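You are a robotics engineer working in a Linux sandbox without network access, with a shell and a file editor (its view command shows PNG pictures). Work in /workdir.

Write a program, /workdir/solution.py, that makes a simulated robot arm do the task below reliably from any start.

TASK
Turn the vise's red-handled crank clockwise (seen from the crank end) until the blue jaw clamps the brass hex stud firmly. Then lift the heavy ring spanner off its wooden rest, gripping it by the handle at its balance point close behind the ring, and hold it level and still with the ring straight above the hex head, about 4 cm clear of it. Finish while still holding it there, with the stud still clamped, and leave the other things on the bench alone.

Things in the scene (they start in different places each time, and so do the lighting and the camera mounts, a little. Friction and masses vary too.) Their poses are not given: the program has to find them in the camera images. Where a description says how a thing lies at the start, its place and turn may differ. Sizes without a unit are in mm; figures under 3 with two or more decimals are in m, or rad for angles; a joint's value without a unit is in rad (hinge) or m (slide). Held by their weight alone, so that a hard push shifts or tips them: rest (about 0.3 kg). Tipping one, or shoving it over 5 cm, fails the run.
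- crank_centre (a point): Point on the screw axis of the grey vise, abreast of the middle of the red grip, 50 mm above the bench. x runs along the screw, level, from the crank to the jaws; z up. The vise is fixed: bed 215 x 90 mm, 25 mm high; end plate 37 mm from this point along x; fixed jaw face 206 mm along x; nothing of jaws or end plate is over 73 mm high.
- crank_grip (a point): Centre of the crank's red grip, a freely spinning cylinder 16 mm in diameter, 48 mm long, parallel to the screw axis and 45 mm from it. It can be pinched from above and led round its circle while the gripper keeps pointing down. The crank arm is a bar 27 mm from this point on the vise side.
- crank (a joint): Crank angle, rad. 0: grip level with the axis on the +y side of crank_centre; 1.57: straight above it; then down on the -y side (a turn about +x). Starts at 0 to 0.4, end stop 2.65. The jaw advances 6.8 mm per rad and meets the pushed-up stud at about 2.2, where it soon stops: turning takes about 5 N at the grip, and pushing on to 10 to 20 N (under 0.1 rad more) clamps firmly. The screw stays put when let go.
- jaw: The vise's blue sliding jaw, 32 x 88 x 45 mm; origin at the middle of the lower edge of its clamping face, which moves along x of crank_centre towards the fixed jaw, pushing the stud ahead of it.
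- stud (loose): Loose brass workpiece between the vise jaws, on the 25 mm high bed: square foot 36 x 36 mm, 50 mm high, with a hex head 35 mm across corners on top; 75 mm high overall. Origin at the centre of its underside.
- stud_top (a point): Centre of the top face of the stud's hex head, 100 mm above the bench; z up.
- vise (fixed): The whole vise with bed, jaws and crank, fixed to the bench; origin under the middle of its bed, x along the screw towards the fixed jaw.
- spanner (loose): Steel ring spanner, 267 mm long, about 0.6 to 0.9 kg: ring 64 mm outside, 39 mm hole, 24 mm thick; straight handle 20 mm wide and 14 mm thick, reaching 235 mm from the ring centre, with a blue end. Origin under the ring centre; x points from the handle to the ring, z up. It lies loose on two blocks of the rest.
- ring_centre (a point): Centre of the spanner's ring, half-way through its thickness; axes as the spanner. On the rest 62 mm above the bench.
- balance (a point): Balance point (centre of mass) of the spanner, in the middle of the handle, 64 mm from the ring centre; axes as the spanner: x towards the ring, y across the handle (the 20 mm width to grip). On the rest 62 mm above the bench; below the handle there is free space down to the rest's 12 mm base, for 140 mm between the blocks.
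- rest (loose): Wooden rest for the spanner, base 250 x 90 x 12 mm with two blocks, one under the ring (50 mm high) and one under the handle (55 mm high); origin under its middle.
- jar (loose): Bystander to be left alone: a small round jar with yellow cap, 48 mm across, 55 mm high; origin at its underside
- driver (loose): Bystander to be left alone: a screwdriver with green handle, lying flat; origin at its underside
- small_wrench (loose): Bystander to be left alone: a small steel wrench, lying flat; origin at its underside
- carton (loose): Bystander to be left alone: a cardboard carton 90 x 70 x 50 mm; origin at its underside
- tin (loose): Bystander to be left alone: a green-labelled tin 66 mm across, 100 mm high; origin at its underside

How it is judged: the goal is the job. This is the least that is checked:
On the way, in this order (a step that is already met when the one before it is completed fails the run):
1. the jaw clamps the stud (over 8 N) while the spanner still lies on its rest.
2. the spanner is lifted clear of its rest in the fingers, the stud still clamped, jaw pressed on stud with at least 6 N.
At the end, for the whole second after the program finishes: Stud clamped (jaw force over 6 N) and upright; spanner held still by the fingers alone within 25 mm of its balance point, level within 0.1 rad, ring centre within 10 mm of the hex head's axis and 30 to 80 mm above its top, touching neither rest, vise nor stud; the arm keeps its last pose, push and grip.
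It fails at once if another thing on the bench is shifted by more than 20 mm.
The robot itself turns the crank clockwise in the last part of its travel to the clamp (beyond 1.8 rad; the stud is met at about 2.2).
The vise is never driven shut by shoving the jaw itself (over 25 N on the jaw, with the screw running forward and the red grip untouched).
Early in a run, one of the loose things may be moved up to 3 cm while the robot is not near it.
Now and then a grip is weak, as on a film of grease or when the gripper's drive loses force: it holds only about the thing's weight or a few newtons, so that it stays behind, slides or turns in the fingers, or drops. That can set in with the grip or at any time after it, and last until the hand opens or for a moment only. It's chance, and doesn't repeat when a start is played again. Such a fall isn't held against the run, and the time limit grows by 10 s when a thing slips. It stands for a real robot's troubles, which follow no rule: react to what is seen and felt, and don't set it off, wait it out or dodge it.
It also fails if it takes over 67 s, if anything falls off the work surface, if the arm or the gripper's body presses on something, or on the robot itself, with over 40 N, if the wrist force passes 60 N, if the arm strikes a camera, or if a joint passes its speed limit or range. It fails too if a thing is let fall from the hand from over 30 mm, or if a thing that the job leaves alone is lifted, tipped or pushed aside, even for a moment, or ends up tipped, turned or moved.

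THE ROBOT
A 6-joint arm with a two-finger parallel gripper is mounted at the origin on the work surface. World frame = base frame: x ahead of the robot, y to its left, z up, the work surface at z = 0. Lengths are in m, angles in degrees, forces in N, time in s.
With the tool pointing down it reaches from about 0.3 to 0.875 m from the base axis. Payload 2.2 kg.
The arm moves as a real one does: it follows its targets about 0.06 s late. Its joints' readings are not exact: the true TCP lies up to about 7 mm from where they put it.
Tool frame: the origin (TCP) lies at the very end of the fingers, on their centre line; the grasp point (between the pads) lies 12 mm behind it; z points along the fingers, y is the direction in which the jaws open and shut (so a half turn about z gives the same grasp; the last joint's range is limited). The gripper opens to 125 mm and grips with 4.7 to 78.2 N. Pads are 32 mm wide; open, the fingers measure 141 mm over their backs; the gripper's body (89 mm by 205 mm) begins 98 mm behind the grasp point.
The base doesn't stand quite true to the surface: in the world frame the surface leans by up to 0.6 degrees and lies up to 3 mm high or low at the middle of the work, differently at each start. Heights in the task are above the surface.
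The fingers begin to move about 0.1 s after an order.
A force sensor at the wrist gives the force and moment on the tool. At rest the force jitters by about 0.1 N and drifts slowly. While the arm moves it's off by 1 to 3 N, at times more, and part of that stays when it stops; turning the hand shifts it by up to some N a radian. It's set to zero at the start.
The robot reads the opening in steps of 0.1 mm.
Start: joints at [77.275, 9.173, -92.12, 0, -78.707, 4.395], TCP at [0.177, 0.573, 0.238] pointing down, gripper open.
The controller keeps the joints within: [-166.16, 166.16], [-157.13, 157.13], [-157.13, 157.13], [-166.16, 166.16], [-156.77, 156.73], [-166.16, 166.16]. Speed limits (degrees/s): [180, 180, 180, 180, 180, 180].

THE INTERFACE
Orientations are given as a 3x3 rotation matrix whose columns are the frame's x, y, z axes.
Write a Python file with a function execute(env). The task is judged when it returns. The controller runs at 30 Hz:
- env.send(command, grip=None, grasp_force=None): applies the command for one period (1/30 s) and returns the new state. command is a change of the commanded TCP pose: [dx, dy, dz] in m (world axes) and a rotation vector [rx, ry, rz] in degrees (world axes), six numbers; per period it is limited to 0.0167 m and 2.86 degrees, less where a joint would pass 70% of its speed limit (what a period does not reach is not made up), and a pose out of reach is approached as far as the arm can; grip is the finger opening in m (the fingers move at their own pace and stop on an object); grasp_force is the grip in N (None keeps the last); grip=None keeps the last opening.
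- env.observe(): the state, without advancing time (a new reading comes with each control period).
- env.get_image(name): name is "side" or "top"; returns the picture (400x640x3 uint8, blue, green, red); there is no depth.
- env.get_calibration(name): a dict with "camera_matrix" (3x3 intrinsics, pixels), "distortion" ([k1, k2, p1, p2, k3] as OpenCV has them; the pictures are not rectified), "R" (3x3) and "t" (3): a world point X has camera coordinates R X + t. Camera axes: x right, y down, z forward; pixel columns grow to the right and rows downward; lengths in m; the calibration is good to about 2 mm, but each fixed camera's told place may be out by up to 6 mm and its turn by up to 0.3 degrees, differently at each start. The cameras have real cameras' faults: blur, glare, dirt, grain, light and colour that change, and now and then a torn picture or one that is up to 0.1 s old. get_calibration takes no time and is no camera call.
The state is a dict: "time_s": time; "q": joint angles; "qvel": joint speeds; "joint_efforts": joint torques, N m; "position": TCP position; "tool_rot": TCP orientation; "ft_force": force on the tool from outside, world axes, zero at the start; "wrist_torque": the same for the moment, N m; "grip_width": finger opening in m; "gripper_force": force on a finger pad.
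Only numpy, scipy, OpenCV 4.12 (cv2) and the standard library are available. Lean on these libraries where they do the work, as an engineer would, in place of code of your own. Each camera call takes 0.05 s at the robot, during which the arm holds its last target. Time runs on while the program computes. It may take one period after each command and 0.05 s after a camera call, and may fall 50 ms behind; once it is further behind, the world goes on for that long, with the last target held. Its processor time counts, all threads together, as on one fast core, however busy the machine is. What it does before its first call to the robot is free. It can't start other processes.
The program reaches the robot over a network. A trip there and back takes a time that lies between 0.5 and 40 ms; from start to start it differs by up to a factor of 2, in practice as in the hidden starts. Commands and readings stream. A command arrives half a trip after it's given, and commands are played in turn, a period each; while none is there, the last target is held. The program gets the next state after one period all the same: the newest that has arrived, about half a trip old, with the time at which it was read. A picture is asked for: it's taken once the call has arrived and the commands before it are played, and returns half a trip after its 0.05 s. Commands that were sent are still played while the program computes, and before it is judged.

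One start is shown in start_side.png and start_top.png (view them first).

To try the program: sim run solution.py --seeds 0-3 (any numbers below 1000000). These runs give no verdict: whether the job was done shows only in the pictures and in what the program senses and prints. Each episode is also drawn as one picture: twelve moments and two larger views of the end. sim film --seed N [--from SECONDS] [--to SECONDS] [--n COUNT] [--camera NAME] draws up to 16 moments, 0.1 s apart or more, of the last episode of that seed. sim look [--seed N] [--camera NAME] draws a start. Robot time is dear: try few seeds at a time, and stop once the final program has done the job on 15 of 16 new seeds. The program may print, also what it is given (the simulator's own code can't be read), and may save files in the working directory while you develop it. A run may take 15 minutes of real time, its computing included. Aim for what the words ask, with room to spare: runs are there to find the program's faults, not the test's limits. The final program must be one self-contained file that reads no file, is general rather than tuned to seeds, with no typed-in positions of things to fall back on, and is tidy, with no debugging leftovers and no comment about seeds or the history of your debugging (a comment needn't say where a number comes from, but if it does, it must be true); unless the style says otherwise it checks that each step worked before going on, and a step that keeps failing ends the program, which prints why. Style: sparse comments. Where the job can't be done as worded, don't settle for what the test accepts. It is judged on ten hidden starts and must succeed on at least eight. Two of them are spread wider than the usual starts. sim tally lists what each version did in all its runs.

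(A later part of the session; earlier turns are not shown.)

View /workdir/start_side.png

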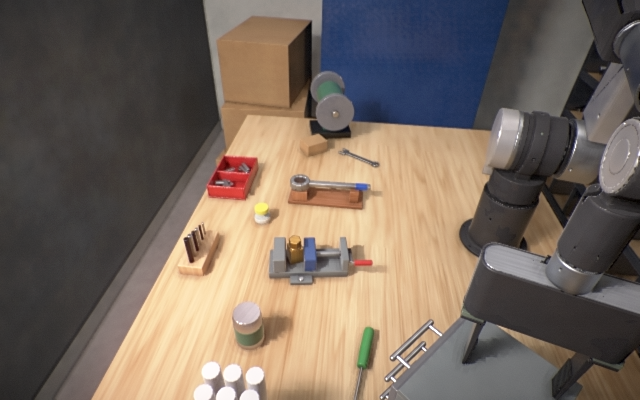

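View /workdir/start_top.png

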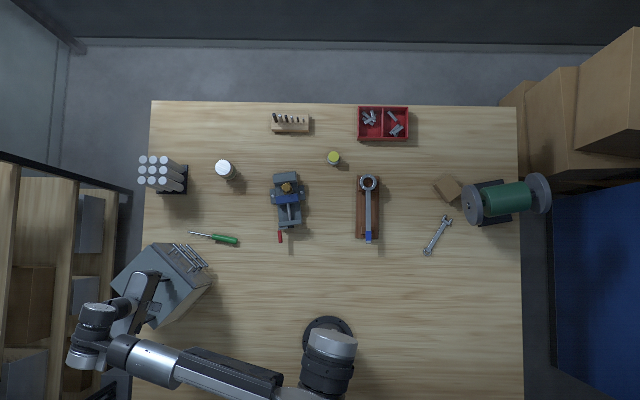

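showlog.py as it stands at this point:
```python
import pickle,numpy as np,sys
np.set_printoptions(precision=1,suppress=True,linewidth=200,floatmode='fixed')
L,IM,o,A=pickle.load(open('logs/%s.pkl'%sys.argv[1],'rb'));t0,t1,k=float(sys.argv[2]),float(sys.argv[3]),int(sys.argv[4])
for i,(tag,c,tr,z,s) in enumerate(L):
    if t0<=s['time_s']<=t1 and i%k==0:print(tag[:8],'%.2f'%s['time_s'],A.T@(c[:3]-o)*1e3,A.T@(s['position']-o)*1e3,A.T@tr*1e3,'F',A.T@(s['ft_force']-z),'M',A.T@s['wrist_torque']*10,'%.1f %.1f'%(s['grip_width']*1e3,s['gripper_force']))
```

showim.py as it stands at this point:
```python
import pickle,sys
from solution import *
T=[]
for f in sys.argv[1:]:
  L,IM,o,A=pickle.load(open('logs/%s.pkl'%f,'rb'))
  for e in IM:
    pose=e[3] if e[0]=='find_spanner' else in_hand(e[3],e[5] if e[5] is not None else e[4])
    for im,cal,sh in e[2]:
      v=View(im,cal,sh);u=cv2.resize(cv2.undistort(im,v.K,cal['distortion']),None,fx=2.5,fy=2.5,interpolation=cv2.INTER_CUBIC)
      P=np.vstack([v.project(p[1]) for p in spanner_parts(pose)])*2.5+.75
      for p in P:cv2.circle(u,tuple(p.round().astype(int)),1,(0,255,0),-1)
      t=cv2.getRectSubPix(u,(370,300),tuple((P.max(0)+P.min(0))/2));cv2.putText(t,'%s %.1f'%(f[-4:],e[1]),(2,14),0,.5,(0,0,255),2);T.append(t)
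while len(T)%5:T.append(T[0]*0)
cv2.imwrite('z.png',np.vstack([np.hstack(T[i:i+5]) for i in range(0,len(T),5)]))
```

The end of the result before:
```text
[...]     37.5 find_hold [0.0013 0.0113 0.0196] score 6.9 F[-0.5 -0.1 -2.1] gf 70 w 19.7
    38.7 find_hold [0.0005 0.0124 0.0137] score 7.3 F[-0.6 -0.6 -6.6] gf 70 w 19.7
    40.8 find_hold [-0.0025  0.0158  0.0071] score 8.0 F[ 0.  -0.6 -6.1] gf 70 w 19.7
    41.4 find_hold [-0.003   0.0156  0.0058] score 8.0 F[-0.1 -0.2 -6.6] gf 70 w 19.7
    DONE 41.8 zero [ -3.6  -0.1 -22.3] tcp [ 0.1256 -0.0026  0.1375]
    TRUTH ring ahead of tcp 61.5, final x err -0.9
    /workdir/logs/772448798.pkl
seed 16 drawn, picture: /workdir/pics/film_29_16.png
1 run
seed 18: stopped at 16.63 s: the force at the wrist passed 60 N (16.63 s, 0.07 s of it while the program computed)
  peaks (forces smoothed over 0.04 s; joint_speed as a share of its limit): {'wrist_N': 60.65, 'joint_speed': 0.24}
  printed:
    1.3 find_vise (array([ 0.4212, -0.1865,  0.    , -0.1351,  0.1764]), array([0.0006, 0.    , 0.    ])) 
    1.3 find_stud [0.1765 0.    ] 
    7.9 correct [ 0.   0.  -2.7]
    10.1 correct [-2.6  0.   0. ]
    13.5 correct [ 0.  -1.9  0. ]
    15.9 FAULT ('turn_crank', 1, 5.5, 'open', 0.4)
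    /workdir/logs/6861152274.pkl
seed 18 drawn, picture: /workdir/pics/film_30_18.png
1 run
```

```bash
cd /workdir; python3 showlog.py 6861152274 13 17 2; python3 showim.py 8515867975 8335079040; python3 showlog.py 8335079040 36.5 39.5 4;  python3 showlog.py 8515867975 35.5 38 4; python3 showlog.py 8515867975 14 18.4 5; python3 showlog.py 772448798 12.5 15.2 3
```

View /workdir/z.png

```text
turn_cra 13.03 [ 0.0 46.2 43.9] [-0.4 44.4 43.7] [-4.2 -1.4 -3.2] F [ 0.0 -2.9 -3.0] M [-13.4  -3.8   0.5] 15.9 12.1
turn_cra 13.09 [ 0.0 46.2 43.9] [-0.4 44.4 43.8] [-4.2 -1.4 -3.2] F [ 0.5 -5.0 -3.0] M [-16.3  -2.7   1.0] 15.9 12.0
turn_cra 13.16 [ 0.0 46.0 43.9] [-0.4 44.4 43.7] [-4.2 -1.4 -3.2] F [ 0.1 -4.5 -1.6] M [-14.1  -1.8   1.3] 15.9 12.0
turn_cra 13.22 [ 0.0 45.6 43.9] [-0.5 44.4 43.7] [-4.2 -1.4 -3.2] F [ 0.1 -4.0 -1.7] M [-12.6  -2.4   1.2] 15.9 12.0
turn_cra 13.29 [ 0.0 45.2 43.9] [-0.5 44.3 43.7] [-4.2 -1.4 -3.2] F [ 0.2 -2.6 -1.0] M [-9.3 -2.7  1.4] 15.9 12.0
turn_cra 13.36 [-0.0 45.0 43.9] [-0.5 44.3 43.7] [-4.2 -1.4 -3.2] F [ 0.2 -1.2 -0.1] M [-5.8 -2.9  1.3] 15.9 12.0
turn_cra 13.43 [-0.0 44.9 43.9] [-0.5 44.3 43.7] [-4.2 -1.4 -3.2] F [ 0.2 -0.6  0.2] M [-4.0 -2.8  1.5] 15.9 12.0
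turn_cra 13.49 [-0.5 44.3 43.7] [-0.5 44.3 43.7] [-3.6 -0.8 -3.0] F [ 0.4 -0.5 -0.0] M [-4.0 -2.7  2.5] 15.4 49.9
turn_cra 13.56 [-0.5 44.3 43.7] [-0.5 44.3 43.7] [-3.6 -0.8 -3.0] F [ 0.2 -0.5  0.0] M [-4.0 -3.1  2.5] 15.4 49.9
turn_cra 13.62 [-0.5 44.3 43.7] [-0.5 44.3 43.7] [-3.6 -0.8 -3.0] F [ 0.2 -0.5 -0.0] M [-4.1 -3.0  2.3] 15.4 49.9
turn_cra 13.69 [-0.5 44.2 44.1] [-0.5 44.3 43.7] [-3.6 -0.8 -3.0] F [ 0.2 -0.5  0.2] M [-4.0 -3.1  2.4] 15.4 49.9
turn_cra 13.76 [-0.5 44.0 45.1] [-0.5 44.3 43.7] [-3.6 -0.8 -3.0] F [ 0.2 -0.3 -0.1] M [-3.9 -3.0  2.4] 15.4 49.9
turn_cra 13.82 [-0.4 43.6 46.7] [-0.5 44.3 43.8] [-3.6 -0.8 -3.0] F [ 1.8 -0.3 -6.0] M [-3.8 -6.2  2.6] 15.4 49.9
turn_cra 13.89 [-0.3 43.0 48.7] [-0.5 44.0 44.7] [-3.6 -0.8 -3.0] F [ 2.7 -0.3 -7.6] M [-3.9 -8.7  2.7] 15.4 49.9
turn_cra 13.96 [-0.2 42.3 50.5] [-0.5 43.4 46.7] [-3.6 -0.8 -3.0] F [ 2.1 -0.6 -7.3] M [-4.3 -7.2  2.5] 15.4 49.9
turn_cra 14.03 [-0.1 41.5 52.3] [-0.5 42.8 48.4] [-3.6 -0.8 -3.0] F [ 2.3 -0.4 -7.5] M [-4.0 -7.6  2.6] 15.4 49.9
turn_cra 14.09 [-0.0 40.6 54.1] [-0.5 42.0 50.2] [-3.6 -0.8 -3.0] F [ 2.2 -0.8 -7.4] M [-3.5 -7.1  2.6] 15.4 49.9
turn_cra 14.16 [ 0.1 39.6 55.9] [-0.4 41.2 52.0] [-3.6 -0.8 -3.0] F [ 2.0 -0.2 -7.8] M [-2.6 -7.0  2.8] 15.4 49.9
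turn_cra 14.22 [ 0.2 38.6 57.5] [-0.4 40.3 53.7] [-3.6 -0.8 -3.0] F [ 2.1 -0.0 -7.9] M [-2.3 -6.8  2.5] 15.4 49.9
turn_cra 14.29 [ 0.3 37.4 59.2] [-0.4 39.3 55.3] [-3.6 -0.8 -3.0] F [ 1.8  0.4 -7.6] M [-1.6 -6.7  2.6] 15.4 49.9
turn_cra 14.36 [ 0.4 36.2 60.8] [-0.4 38.3 56.9] [-3.6 -0.8 -3.0] F [ 1.8  0.8 -7.4] M [-1.0 -6.6  2.7] 15.4 49.9
turn_cra 14.43 [ 0.4 35.0 62.3] [-0.4 37.2 58.4] [-3.6 -0.8 -3.0] F [ 1.5  0.9 -7.4] M [-0.1 -6.6  2.6] 15.4 49.9
turn_cra 14.49 [ 0.5 33.6 63.8] [-0.4 36.1 59.9] [-3.6 -0.8 -3.0] F [ 1.8  1.3 -7.3] M [ 0.5 -6.3  2.8] 15.4 49.9
turn_cra 14.56 [ 0.6 32.2 65.3] [-0.3 34.9 61.4] [-3.6 -0.8 -3.0] F [ 1.6  1.8 -7.4] M [ 1.5 -6.3  2.7] 15.4 49.9
turn_cra 14.62 [ 0.7 30.7 66.6] [-0.3 33.6 62.8] [-3.6 -0.8 -3.0] F [ 1.2  2.5 -7.3] M [ 2.2 -6.1  2.7] 15.4 49.9
turn_cra 14.69 [ 0.8 29.2 67.9] [-0.3 32.3 64.1] [-3.6 -0.8 -3.0] F [ 1.3  2.3 -7.3] M [ 2.9 -5.9  2.9] 15.4 49.9
turn_cra 14.76 [ 0.8 27.7 69.1] [-0.3 30.9 65.3] [-3.6 -0.8 -3.0] F [ 1.4  2.6 -7.3] M [ 4.1 -5.9  2.8] 15.4 49.9
turn_cra 14.82 [ 0.9 26.1 70.3] [-0.3 29.5 66.5] [-3.6 -0.8 -3.0] F [ 1.4  3.2 -6.6] M [ 5.1 -5.7  2.8] 15.4 49.9
turn_cra 14.89 [ 0.9 24.4 71.4] [-0.3 28.1 67.7] [-3.6 -0.8 -3.0] F [ 1.3  3.6 -6.5] M [ 5.8 -5.4  2.8] 15.4 49.9
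turn_cra 14.96 [ 1.0 22.7 72.4] [-0.2 26.5 68.8] [-3.6 -0.8 -3.0] F [ 1.1  3.9 -6.2] M [ 6.6 -5.3  3.0] 15.4 49.9
turn_cra 15.03 [ 1.0 21.0 73.4] [-0.2 25.0 69.8] [-3.6 -0.8 -3.0] F [ 1.0  4.1 -6.0] M [ 7.5 -5.0  3.0] 15.4 49.9
turn_cra 15.09 [ 1.1 19.1 74.3] [-0.2 23.3 70.8] [-3.6 -0.8 -3.0] F [ 1.1  4.4 -5.1] M [ 8.1 -4.8  3.2] 15.4 49.9
turn_cra 15.16 [ 1.1 17.3 75.1] [-0.2 21.6 71.7] [-3.6 -0.8 -3.0] F [ 1.1  4.8 -5.2] M [ 8.9 -4.7  2.9] 15.4 49.9
turn_cra 15.22 [ 1.2 15.4 75.9] [-0.1 19.9 72.6] [-3.6 -0.8 -3.0] F [ 0.8  4.8 -4.8] M [ 9.5 -4.4  3.0] 15.4 49.9
turn_cra 15.29 [ 1.2 13.5 76.6] [-0.1 18.0 73.3] [-3.6 -0.8 -3.0] F [ 0.7  5.3 -5.1] M [ 9.7 -4.2  3.0] 15.4 49.9
turn_cra 15.36 [ 1.3 11.6 77.1] [-0.1 16.1 74.1] [-3.6 -0.8 -3.0] F [ 1.0  5.0 -5.6] M [ 9.4 -4.2  2.9] 15.4 49.9
turn_cra 15.43 [ 1.3  9.6 77.5] [-0.0 14.2 74.7] [-3.6 -0.8 -3.0] F [ 0.6  5.1 -6.3] M [ 9.4 -4.3  3.0] 15.4 49.9
turn_cra 15.49 [ 1.3  7.6 77.8] [ 0.0 12.3 75.3] [-3.6 -0.8 -3.0] F [ 0.4  5.3 -5.9] M [ 9.7 -3.9  2.9] 15.4 49.9
turn_cra 15.56 [ 1.4  5.6 78.1] [ 0.0 10.4 75.7] [-3.6 -0.8 -3.0] F [ 0.5  6.0 -4.9] M [10.9 -3.5  3.2] 15.4 49.9
turn_cra 15.62 [ 1.4  3.6 78.2] [ 0.1  8.4 76.0] [-3.6 -0.8 -3.0] F [ 0.4  6.0 -4.5] M [11.4 -2.9  3.0] 15.4 49.9
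turn_cra 15.69 [ 1.4  1.6 78.3] [ 0.1  6.5 76.3] [-3.6 -0.8 -3.0] F [ 0.2  6.1 -3.8] M [12.1 -2.6  3.0] 15.4 49.9
turn_cra 15.76 [ 1.4 -0.4 78.4] [ 0.1  4.5 76.5] [-3.6 -0.8 -3.0] F [ 0.2  6.2 -3.2] M [12.2 -2.3  3.0] 15.4 49.9
turn_cra 15.82 [ 1.4 -2.5 78.3] [ 0.2  2.5 76.6] [-3.6 -0.8 -3.0] F [-0.0  6.4 -2.3] M [12.6 -1.9  3.0] 15.4 49.9
turn_cra 15.89 [ 1.4 -4.5 78.2] [ 0.2  0.4 76.6] [-3.6 -0.8 -3.0] F [-0.4  6.1 -1.8] M [12.7 -2.0  3.0] 15.4 49.9
turn_cra 15.96 [ 1.4 -6.6 78.0] [ 0.2 -1.6 76.5] [-3.6 -0.8 -3.0] F [ 0.2  6.6 -1.9] M [13.1 -2.8  3.1] 15.4 49.9
turn_cra 16.02 [ 1.4 -8.7 77.7] [ 0.2 -3.5 76.3] [-3.6 -0.8 -3.0] F [ 0.6  6.4 -2.2] M [13.3 -4.2  3.0] 15.4 49.9
turn_cra 16.09 [  1.4 -10.8  77.2] [ 0.1 -6.2 76.4] [-3.6 -0.8 -3.0] F [-0.7  4.5  0.1] M [ 8.5 -1.7 -0.4] 20.9 2.5
 16.16 [  1.4 -11.9  77.0] [ 0.1 -7.7 76.1] [-3.6 -0.8 -3.0] F [0.4 7.0 0.3] M [13.1 -3.3 -0.2] 22.9 3.1
 16.23 [  1.4 -11.9  77.0] [ 0.1 -9.3 75.8] [-3.6 -0.8 -3.0] F [0.3 4.8 0.5] M [10.1 -3.0 -0.3] 23.3 2.9
 16.29 [  1.4 -11.9  77.0] [  0.4 -11.0  76.2] [-3.6 -0.8 -3.0] F [-0.1 -0.3  0.1] M [-3.4 -1.6 -0.8] 32.8 0.0
 16.36 [  1.4 -11.9  77.0] [  0.6 -11.0  76.3] [-3.6 -0.8 -3.0] F [0.1 0.4 0.1] M [-2.4 -2.2 -0.8] 45.1 0.0
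 16.43 [  1.4 -11.9  77.0] [  0.5 -11.1  76.2] [-3.6 -0.8 -3.0] F [-0.3 -0.2 -0.1] M [-3.1 -1.9 -0.7] 48.8 0.0
survey 16.49 [  1.4 -11.9  80.2] [  0.6 -11.0  76.3] [-3.4 -1.0 -2.7] F [-0.0  0.3 -0.3] M [-2.6 -2.1 -0.8] 40.4 0.0
survey 16.56 [  1.4 -11.9  89.0] [ -0.2 -10.5  78.3] [-3.4 -1.0 -2.7] F [ 1.2  2.1 -2.8] M [ 8.3 -7.8  0.3] 24.4 3.0
survey 16.62 [  1.4 -11.9 101.0] [ 0.4 -6.7 82.7] [-3.4 -1.0 -2.7] F [ 15.9   7.4 -56.1] M [ 10.4 -38.6   2.7] 15.4 49.9
pick_spa 36.61 [106.5 -29.7  55.3] [107.8 -29.2  57.5] [ 1.1  0.3 -0.7] F [-0.7 -0.1  0.2] M [-10.2  -4.1   1.6] 50.0 0.2
pick_spa 36.74 [106.5 -29.7  55.3] [108.0 -29.2  57.2] [ 0.3  0.0 -1.7] F [-1.2 -0.3  1.9] M [-9.9 -1.8  2.1] 50.0 0.8
pick_spa 36.88 [106.5 -29.7  55.3] [107.2 -29.4  55.4] [-0.3 -0.2 -2.4] F [-0.4 -0.1  0.6] M [-10.0  -4.3   1.7] 50.0 0.3
pick_spa 37.01 [106.5 -29.7  55.1] [106.2 -29.7  54.3] [-0.4 -0.3 -2.1] F [-0.3 -0.0 -0.4] M [-10.4  -5.0   1.5] 50.0 0.0
pick_spa 37.14 [105.7 -29.4  52.6] [106.2 -29.9  54.0] [-0.3 -0.3 -1.7] F [0.2 0.0 0.5] M [-10.5  -5.1   1.6] 50.0 0.0
pick_spa 37.27 [104.7 -29.1  49.4] [104.6 -29.8  50.4] [-0.3 -0.1 -1.6] F [-0.0 -0.2 -0.6] M [-10.5  -5.2   1.6] 50.0 0.0
pick_spa 37.41 [103.8 -28.8  46.2] [103.6 -29.3  47.3] [ 0.1  0.1 -1.3] F [-0.0 -0.2 -0.1] M [-10.3  -5.1   1.3] 50.0 0.0
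pick_spa 37.54 [102.8 -28.5  43.1] [103.3 -28.8  44.6] [ 0.3  0.3 -1.1] F [ 0.3 -0.2 -0.1] M [-10.5  -5.2   1.6] 50.0 0.0
pick_spa 37.67 [101.8 -28.1  39.9] [102.2 -28.2  41.5] [ 0.2  0.3 -1.2] F [ 0.2 -0.2  0.1] M [-10.3  -5.2   1.5] 50.0 0.0
pick_spa 37.81 [100.9 -27.8  36.7] [101.2 -27.8  38.3] [ 0.3  0.2 -1.1] F [-0.0 -0.2 -0.1] M [-10.4  -5.3   1.4] 50.0 0.0
pick_spa 37.94 [ 99.9 -27.5  33.5] [100.4 -27.5  35.1] [ 0.4  0.2 -1.1] F [ 0.0 -0.0  0.1] M [-10.4  -5.2   1.5] 50.0 0.0
pick_spa 38.08 [ 98.9 -27.1  30.4] [ 99.4 -27.2  32.0] [ 0.4  0.1 -1.1] F [ 0.2 -0.1 -0.0] M [-10.3  -5.2   1.6] 50.0 0.0
pick_spa 38.21 [ 98.4 -27.0  28.8] [ 98.9 -27.0  29.9] [ 0.4  0.1 -1.2] F [-0.1 -0.7  5.1] M [-9.5 -1.2  2.2] 50.0 2.2
pick_spa 38.34 [ 99.0 -27.1  30.3] [ 98.9 -27.0  29.8] [-0.1  0.1 -2.2] F [ 0.1 -0.8  6.4] M [-8.8 -2.1  1.8] 50.0 3.3
pick_spa 38.48 [ 99.4 -27.2  31.8] [ 98.8 -27.0  29.8] [ 0.0  0.1 -2.0] F [ 0.7 -0.6  6.3] M [-8.6 -3.4  1.6] 50.0 3.3
pick_spa 38.61 [ 99.4 -27.2  31.8] [ 98.8 -27.0  30.1] [ 0.3 -0.0 -1.0] F [ 1.0 -0.4  2.4] M [-10.2  -6.4   1.2] 50.0 1.2
pick_spa 38.74 [ 99.4 -27.2  31.8] [ 98.0 -26.9  30.4] [ 0.3 -0.0 -1.0] F [-0.9  0.4 -4.8] M [-10.4  -5.0   1.7] 46.9 0.0
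pick_spa 38.88 [ 99.4 -27.2  31.8] [ 98.4 -26.9  31.0] [ 0.3 -0.0 -1.0] F [-0.5  0.5 -5.0] M [-10.2  -5.2   1.5] 15.6 0.0
pick_spa 39.01 [ 99.4 -27.2  31.8] [ 99.0 -26.8  31.7] [ 0.3 -0.0 -1.0] F [-0.8  0.6 -4.9] M [-10.5  -5.1   1.6] 0.9 0.0
pick_spa 39.14 [ 99.4 -27.2  31.8] [ 99.2 -26.7  31.9] [ 0.3 -0.0 -1.0] F [-0.7  0.6 -4.9] M [-10.3  -5.1   1.6] 0.4 0.0
 39.48 [ 99.4 -27.2  31.8] [ 99.4 -27.0  32.1] [ 0.4 -0.1 -1.1] F [-0.8  0.5 -5.1] M [-10.4  -5.1   1.6] 0.4 0.0
pick_spa 35.56 [135.3 102.2  28.8] [134.7 102.4  29.6] [-1.6 -0.2 -4.0] F [-0.2  0.1 -0.0] M [-0.1  0.5  0.0] 50.0 0.0
pick_spa 35.69 [135.3 102.2  25.4] [134.8 102.3  26.4] [-1.2 -0.3 -3.6] F [ 0.2 -0.2  0.4] M [-0.2  0.2  0.0] 50.0 0.0
pick_spa 35.83 [135.4 102.2  22.1] [135.3 102.1  23.6] [-1.1 -0.3 -3.3] F [-0.1  0.2  0.2] M [-0.2  0.2 -0.1] 50.0 0.0
pick_spa 35.96 [135.5 102.3  18.8] [135.2 102.1  20.3] [-1.0 -0.2 -3.2] F [-0.1 -0.1  0.0] M [-0.2  0.2  0.0] 50.0 0.0
pick_spa 36.09 [135.5 102.3  15.4] [135.3 102.0  17.0] [-0.9 -0.1 -3.2] F [-0.1 -0.1  0.1] M [-0.0  0.3  0.0] 50.0 0.0
pick_spa 36.23 [135.6 102.3  12.1] [135.4 102.0  13.7] [-0.8 -0.0 -3.1] F [-0.2 -0.0 -0.1] M [-0.0  0.4 -0.0] 50.0 0.0
pick_spa 36.36 [135.6 102.3  10.4] [135.6 101.9  11.6] [-0.7  0.1 -3.1] F [-2.9  1.7  9.3] M [ 1.7  8.5 -0.9] 50.0 3.9
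pick_spa 36.49 [135.5 101.9  11.9] [135.6 101.9  11.5] [-0.6  0.5 -4.1] F [-3.2  1.7 11.8] M [ 0.7  8.7 -1.0] 50.0 5.7
pick_spa 36.62 [135.5 101.9  13.4] [135.5 102.0  11.9] [-0.6  0.5 -4.0] F [-1.0 -0.3  0.9] M [-1.2  2.5 -0.4] 50.0 0.4
pick_spa 36.76 [135.5 101.9  13.4] [135.5 102.1  12.4] [-0.8  0.4 -3.3] F [-0.2 -0.2 -0.3] M [-0.0  0.4 -0.1] 50.0 0.0
pick_spa 36.89 [135.5 101.9  13.4] [135.5 102.1  13.1] [-0.8  0.4 -3.3] F [ 0.5 -0.1 -0.6] M [-0.1  0.2 -0.1] 46.9 0.0
pick_spa 37.02 [135.5 101.9  13.4] [135.3 102.1  13.2] [-0.8  0.4 -3.3] F [ 0.5 -1.0 -3.1] M [-3.7  0.7  0.2] 19.8 14.9
pick_spa 37.16 [135.5 101.9  13.4] [135.3 102.2  13.2] [-0.8  0.4 -3.3] F [ 0.5 -1.1 -2.1] M [-2.3  0.1 -0.2] 19.0 70.0
pick_spa 37.29 [135.5 101.9  13.4] [135.3 102.2  13.2] [-0.8  0.4 -3.3] F [ 0.8 -1.5 -3.2] M [-3.5 -0.8 -0.4] 19.0 70.0
carry 37.58 [135.5 101.9  13.8] [135.1 102.5  13.2] [-0.7  0.3 -3.2] F [ 1.1 -1.3 -4.0] M [-3.2 -1.4  0.1] 19.0 70.0
carry 37.72 [135.5 101.9  22.6] [131.2 104.5  14.4] [-0.5  0.0 -3.1] F [  0.1   0.5 -11.8] M [ 0.4  1.4 -0.2] 19.0 70.0
carry 37.85 [135.5 102.0  41.7] [131.8 104.7  29.7] [-0.5  0.0 -3.1] F [  0.2   0.2 -10.9] M [ 0.4  0.2 -0.1] 19.0 70.0
carry 37.98 [135.5 102.0  67.7] [135.6 103.0  56.0] [-0.5  0.0 -3.1] F [ 1.6 -0.9 -8.9] M [-0.6 -1.3 -0.0] 19.0 70.0
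turn_cra 14.10 [-0.0 45.2 45.6] [ 0.6 44.0 46.4] [-0.3 -0.6 -2.7] F [ 0.7  0.5 -6.6] M [ 1.4 -2.2  2.1] 15.9 11.9
turn_cra 14.27 [ 0.6 44.0 46.4] [ 0.6 44.0 46.4] [-0.9  0.6 -3.5] F [ 0.6 -0.1 -6.6] M [ 0.0 -1.6  3.1] 15.4 49.8
turn_cra 14.43 [ 0.7 43.3 48.5] [ 0.7 43.9 46.7] [-0.9  0.6 -3.5] F [ 1.0 -0.9 -7.5] M [-2.3 -2.3  3.0] 15.4 49.8
turn_cra 14.60 [ 0.8 41.3 52.8] [ 0.7 42.6 50.7] [-0.9  0.6 -3.5] F [ 0.3 -4.0 -9.2] M [-9.8 -1.2  2.5] 15.4 49.8
turn_cra 14.77 [ 0.9 38.6 56.9] [ 0.8 40.6 55.1] [-0.9  0.6 -3.5] F [ 0.9 -3.0 -9.5] M [-6.7 -2.4  2.8] 15.4 49.8
turn_cra 14.93 [ 1.0 35.6 60.7] [ 0.8 38.2 59.0] [-0.9  0.6 -3.5] F [ 1.1 -1.0 -8.6] M [-2.5 -3.5  3.1] 15.4 49.8
turn_cra 15.10 [ 1.1 32.2 64.4] [ 0.8 35.3 62.8] [-0.9  0.6 -3.5] F [ 1.6  0.7 -8.0] M [ 2.5 -4.1  3.5] 15.4 49.8
turn_cra 15.27 [ 1.3 28.5 67.8] [ 0.9 31.8 66.6] [-0.9  0.6 -3.5] F [ 0.9  2.1 -7.8] M [ 4.9 -2.4  3.5] 15.4 49.8
turn_cra 15.43 [ 1.4 24.5 70.7] [ 1.0 28.0 69.8] [-0.9  0.6 -3.5] F [ 0.3  3.3 -6.5] M [ 8.2 -1.1  3.8] 15.4 49.8
turn_cra 15.60 [ 1.4 20.2 73.5] [ 1.0 23.8 72.5] [-0.9  0.6 -3.5] F [-0.1  5.2 -4.2] M [12.9 -0.4  3.8] 15.4 49.8
turn_cra 15.77 [ 1.4 15.7 75.8] [ 1.1 19.1 75.0] [-0.9  0.6 -3.5] F [ 0.2  5.2 -5.0] M [12.2 -0.8  3.8] 15.4 49.8
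turn_cra 15.93 [ 1.4 11.0 77.4] [ 1.2 14.3 76.8] [-0.9  0.6 -3.5] F [ 0.2  5.2 -4.9] M [12.9 -1.5  3.8] 15.4 49.8
turn_cra 16.10 [ 1.5  6.1 78.5] [ 1.3  9.6 78.0] [-0.9  0.6 -3.5] F [ 0.6  5.6 -4.8] M [14.0 -2.0  3.8] 15.4 49.8
turn_cra 16.27 [ 1.5  1.0 78.9] [ 1.3  4.6 78.7] [-0.9  0.6 -3.5] F [ 0.5  6.3 -4.3] M [14.8 -2.5  3.9] 15.4 49.8
turn_cra 16.43 [ 1.6 -4.1 78.8] [ 1.4 -0.3 78.8] [-0.9  0.6 -3.5] F [ 0.8  6.0 -3.2] M [15.8 -2.4  3.9] 15.4 49.8
turn_cra 16.60 [ 1.7 -9.2 78.1] [ 1.5 -5.3 78.4] [-0.9  0.6 -3.5] F [ 1.6  7.0 -3.2] M [16.4 -4.3  3.8] 15.4 49.8
turn_cra 16.77 [  2.0 -14.2  76.8] [  1.5 -10.0  77.5] [-0.9  0.6 -3.5] F [ 1.7  7.1 -2.0] M [17.0 -5.0  3.7] 15.4 49.8
turn_cra 16.93 [  2.1 -19.1  75.0] [  1.6 -14.9  75.9] [-0.9  0.6 -3.5] F [ 1.3  6.8 -0.9] M [17.2 -3.9  3.8] 15.4 49.8
turn_cra 17.10 [  2.2 -23.8  72.6] [  1.6 -19.7  73.8] [-0.9  0.6 -3.5] F [ 1.0  7.2 -0.4] M [17.4 -3.3  3.6] 15.4 49.8
turn_cra 17.27 [  2.3 -26.1  70.9] [  1.7 -23.3  71.7] [-0.9  0.6 -3.5] F [0.5 6.8 0.2] M [16.2 -2.6  3.7] 15.4 49.8
turn_cra 17.43 [  2.4 -27.9  69.5] [  1.7 -25.1  70.5] [-0.9  0.6 -3.5] F [0.2 6.5 0.9] M [15.8 -1.4  3.7] 15.4 49.8
turn_cra 17.60 [  2.4 -29.6  68.1] [  1.7 -26.0  69.7] [-0.9  0.6 -3.5] F [-0.1 10.9  8.2] M [26.8 -1.5  4.0] 15.4 49.8
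turn_cra 17.77 [  2.4 -30.0  67.8] [  1.7 -26.2  69.5] [-0.9  0.6 -3.5] F [-0.5 14.0 11.7] M [34.2 -0.7  4.1] 15.4 49.8
turn_cra 17.93 [  2.4 -27.4  69.4] [  1.7 -26.2  69.5] [-0.9  0.6 -3.5] F [-0.5 13.9 12.0] M [34.5 -0.8  4.1] 15.4 49.8
turn_cra 18.10 [  2.4 -27.4  69.4] [  1.8 -26.0  69.9] [-0.9  0.6 -3.5] F [ 0.7  6.9 -2.6] M [17.6 -1.9  3.9] 15.4 49.8
turn_cra 18.27 [  2.4 -27.4  69.4] [  3.9 -30.5  71.6] [-0.9  0.6 -3.5] F [ 1.0 -0.1  0.7] M [-0.2 -1.4 -0.1] 40.6 0.0
turn_cra 12.53 [-0.0 29.5 52.6] [-0.9 30.4 54.3] [-0.1  0.2 -2.2] F [-0.7 -0.1 -0.1] M [-6.0 -5.0  0.6] 54.0 0.0
turn_cra 12.62 [-0.0 29.5 48.1] [-0.5 30.2 50.0] [ 0.3 -0.1 -1.7] F [-0.8  0.4 -0.4] M [-6.2 -5.1  0.6] 54.0 0.0
turn_cra 12.72 [-0.0 29.5 43.6] [ 0.4 29.7 46.3] [ 0.3 -0.3 -1.4] F [-0.0 -0.1  0.1] M [-6.4 -5.6  0.7] 54.0 0.0
turn_cra 12.82 [-0.0 29.5 39.1] [ 0.3 29.5 42.0] [ 0.2 -0.3 -1.3] F [-0.2  0.3  0.1] M [-6.3 -5.4  0.7] 54.0 0.0
turn_cra 12.93 [-0.0 29.5 37.3] [-0.4 29.5 37.6] [ 0.1 -0.3 -1.3] F [ 0.1  0.8 -0.8] M [-6.4 -5.6  0.8] 54.0 0.0
turn_cra 13.03 [-0.0 29.5 37.3] [-0.9 29.6 36.9] [ 0.5 -0.4 -1.1] F [-1.0  0.3 -0.1] M [-6.1 -5.1  0.7] 54.0 0.0
turn_cra 13.12 [-0.0 29.5 37.3] [-0.7 29.5 37.0] [ 0.7 -0.3 -1.0] F [-0.8  0.5 -0.1] M [-6.2 -5.1  0.7] 54.0 0.0
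turn_cra 13.22 [-0.0 29.5 37.3] [-0.6 29.4 37.1] [ 1.0 -0.4 -0.9] F [-0.2  0.1  0.2] M [-6.5 -5.5  0.8] 54.0 0.0
turn_cra 13.32 [-0.0 29.5 37.3] [-0.4 29.3 37.2] [ 1.0 -0.4 -0.9] F [-0.1  0.1 -0.2] M [-6.2 -5.1  0.6] 54.0 0.0
turn_cra 13.43 [-0.0 29.5 37.3] [-0.7 34.5 36.4] [ 1.0 -0.4 -0.9] F [ 1.9 16.9  0.7] M [ 33.9 -10.2   1.6] 37.0 7.8
turn_cra 13.53 [-0.0 29.5 37.3] [-0.9 40.3 35.2] [ 1.0 -0.4 -0.9] F [ 3.9 24.9 -0.5] M [ 53.8 -14.7   2.8] 25.3 12.1
turn_cra 13.62 [-0.0 29.5 37.3] [-0.9 40.3 35.3] [ 1.0 -0.4 -0.9] F [ 3.5 24.4  0.7] M [ 53.2 -14.3   3.2] 25.3 12.0
turn_cra 13.72 [-0.0 29.5 37.3] [-0.9 40.1 35.4] [ 1.0 -0.4 -0.9] F [ 3.5 23.6  0.3] M [ 52.2 -13.8   2.9] 25.7 11.9
turn_cra 13.82 [-0.0 29.5 37.3] [-0.9 40.1 35.4] [ 1.0 -0.4 -0.9] F [ 3.5 23.8  0.3] M [ 52.4 -13.9   2.9] 25.6 11.9
turn_cra 13.93 [-0.0 29.5 37.3] [-0.9 40.2 35.4] [ 1.0 -0.4 -0.9] F [ 3.5 24.0  0.5] M [ 52.8 -13.8   3.0] 25.5 11.9
turn_cra 14.03 [-0.0 33.1 37.3] [-0.8 40.9 35.4] [ 1.0 -0.4 -0.9] F [ 2.9 22.8 -0.5] M [ 50.6 -12.7   3.2] 24.0 11.8
turn_cra 14.12 [-0.0 36.6 37.3] [-0.8 44.8 35.5] [ 1.0 -0.4 -0.9] F [ 2.4 24.3 -0.6] M [ 48.0 -14.4   3.1] 16.5 12.4
turn_cra 14.22 [ 0.0 39.5 37.3] [-0.6 44.9 35.8] [ 1.0 -0.4 -0.9] F [ 3.1 12.9 -5.9] M [ 24.9 -12.4   2.8] 16.3 11.9
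turn_cra 14.32 [ 0.0 41.3 37.3] [-0.5 44.9 36.3] [ 1.0 -0.4 -0.9] F [ 1.8  8.9 -5.6] M [15.6 -9.6  2.7] 16.3 11.8
turn_cra 14.43 [ 0.0 42.5 37.3] [-0.4 44.9 36.6] [ 1.0 -0.4 -0.9] F [ 1.2  6.5 -5.9] M [ 9.4 -8.2  2.6] 16.2 11.8
turn_cra 14.53 [-0.0 43.4 37.3] [-0.4 45.0 36.8] [ 1.0 -0.4 -0.9] F [ 0.7  4.8 -6.1] M [ 5.1 -7.2  2.7] 16.2 11.8
turn_cra 14.62 [-0.0 44.0 37.3] [-0.3 45.0 37.0] [ 1.0 -0.4 -0.9] F [ 0.4  3.2 -6.1] M [ 1.6 -6.5  2.6] 16.2 11.8
turn_cra 14.72 [-0.0 44.4 37.3] [-0.3 45.0 37.1] [ 1.0 -0.4 -0.9] F [ 0.2  2.4 -6.3] M [-0.5 -6.1  2.5] 16.2 11.8
turn_cra 14.82 [-0.0 44.7 37.3] [-0.3 45.0 37.1] [ 1.0 -0.4 -0.9] F [ 0.3  1.7 -6.3] M [-2.3 -5.8  2.3] 16.2 11.8
turn_cra 14.93 [-0.0 45.0 37.3] [-0.3 45.0 37.2] [ 1.0 -0.4 -0.9] F [ 0.1  1.2 -6.3] M [-3.5 -5.6  2.4] 16.2 11.8
turn_cra 15.03 [-0.3 45.0 37.2] [-0.2 45.0 37.2] [ 1.3 -0.3 -0.7] F [ 0.3  1.2 -6.5] M [-4.0 -5.2  4.9] 15.5 49.4
turn_cra 15.12 [-0.3 45.0 37.2] [-0.2 45.0 37.3] [ 1.3 -0.3 -0.7] F [ 0.3  1.0 -6.1] M [-3.9 -5.6  4.4] 15.5 49.3
```

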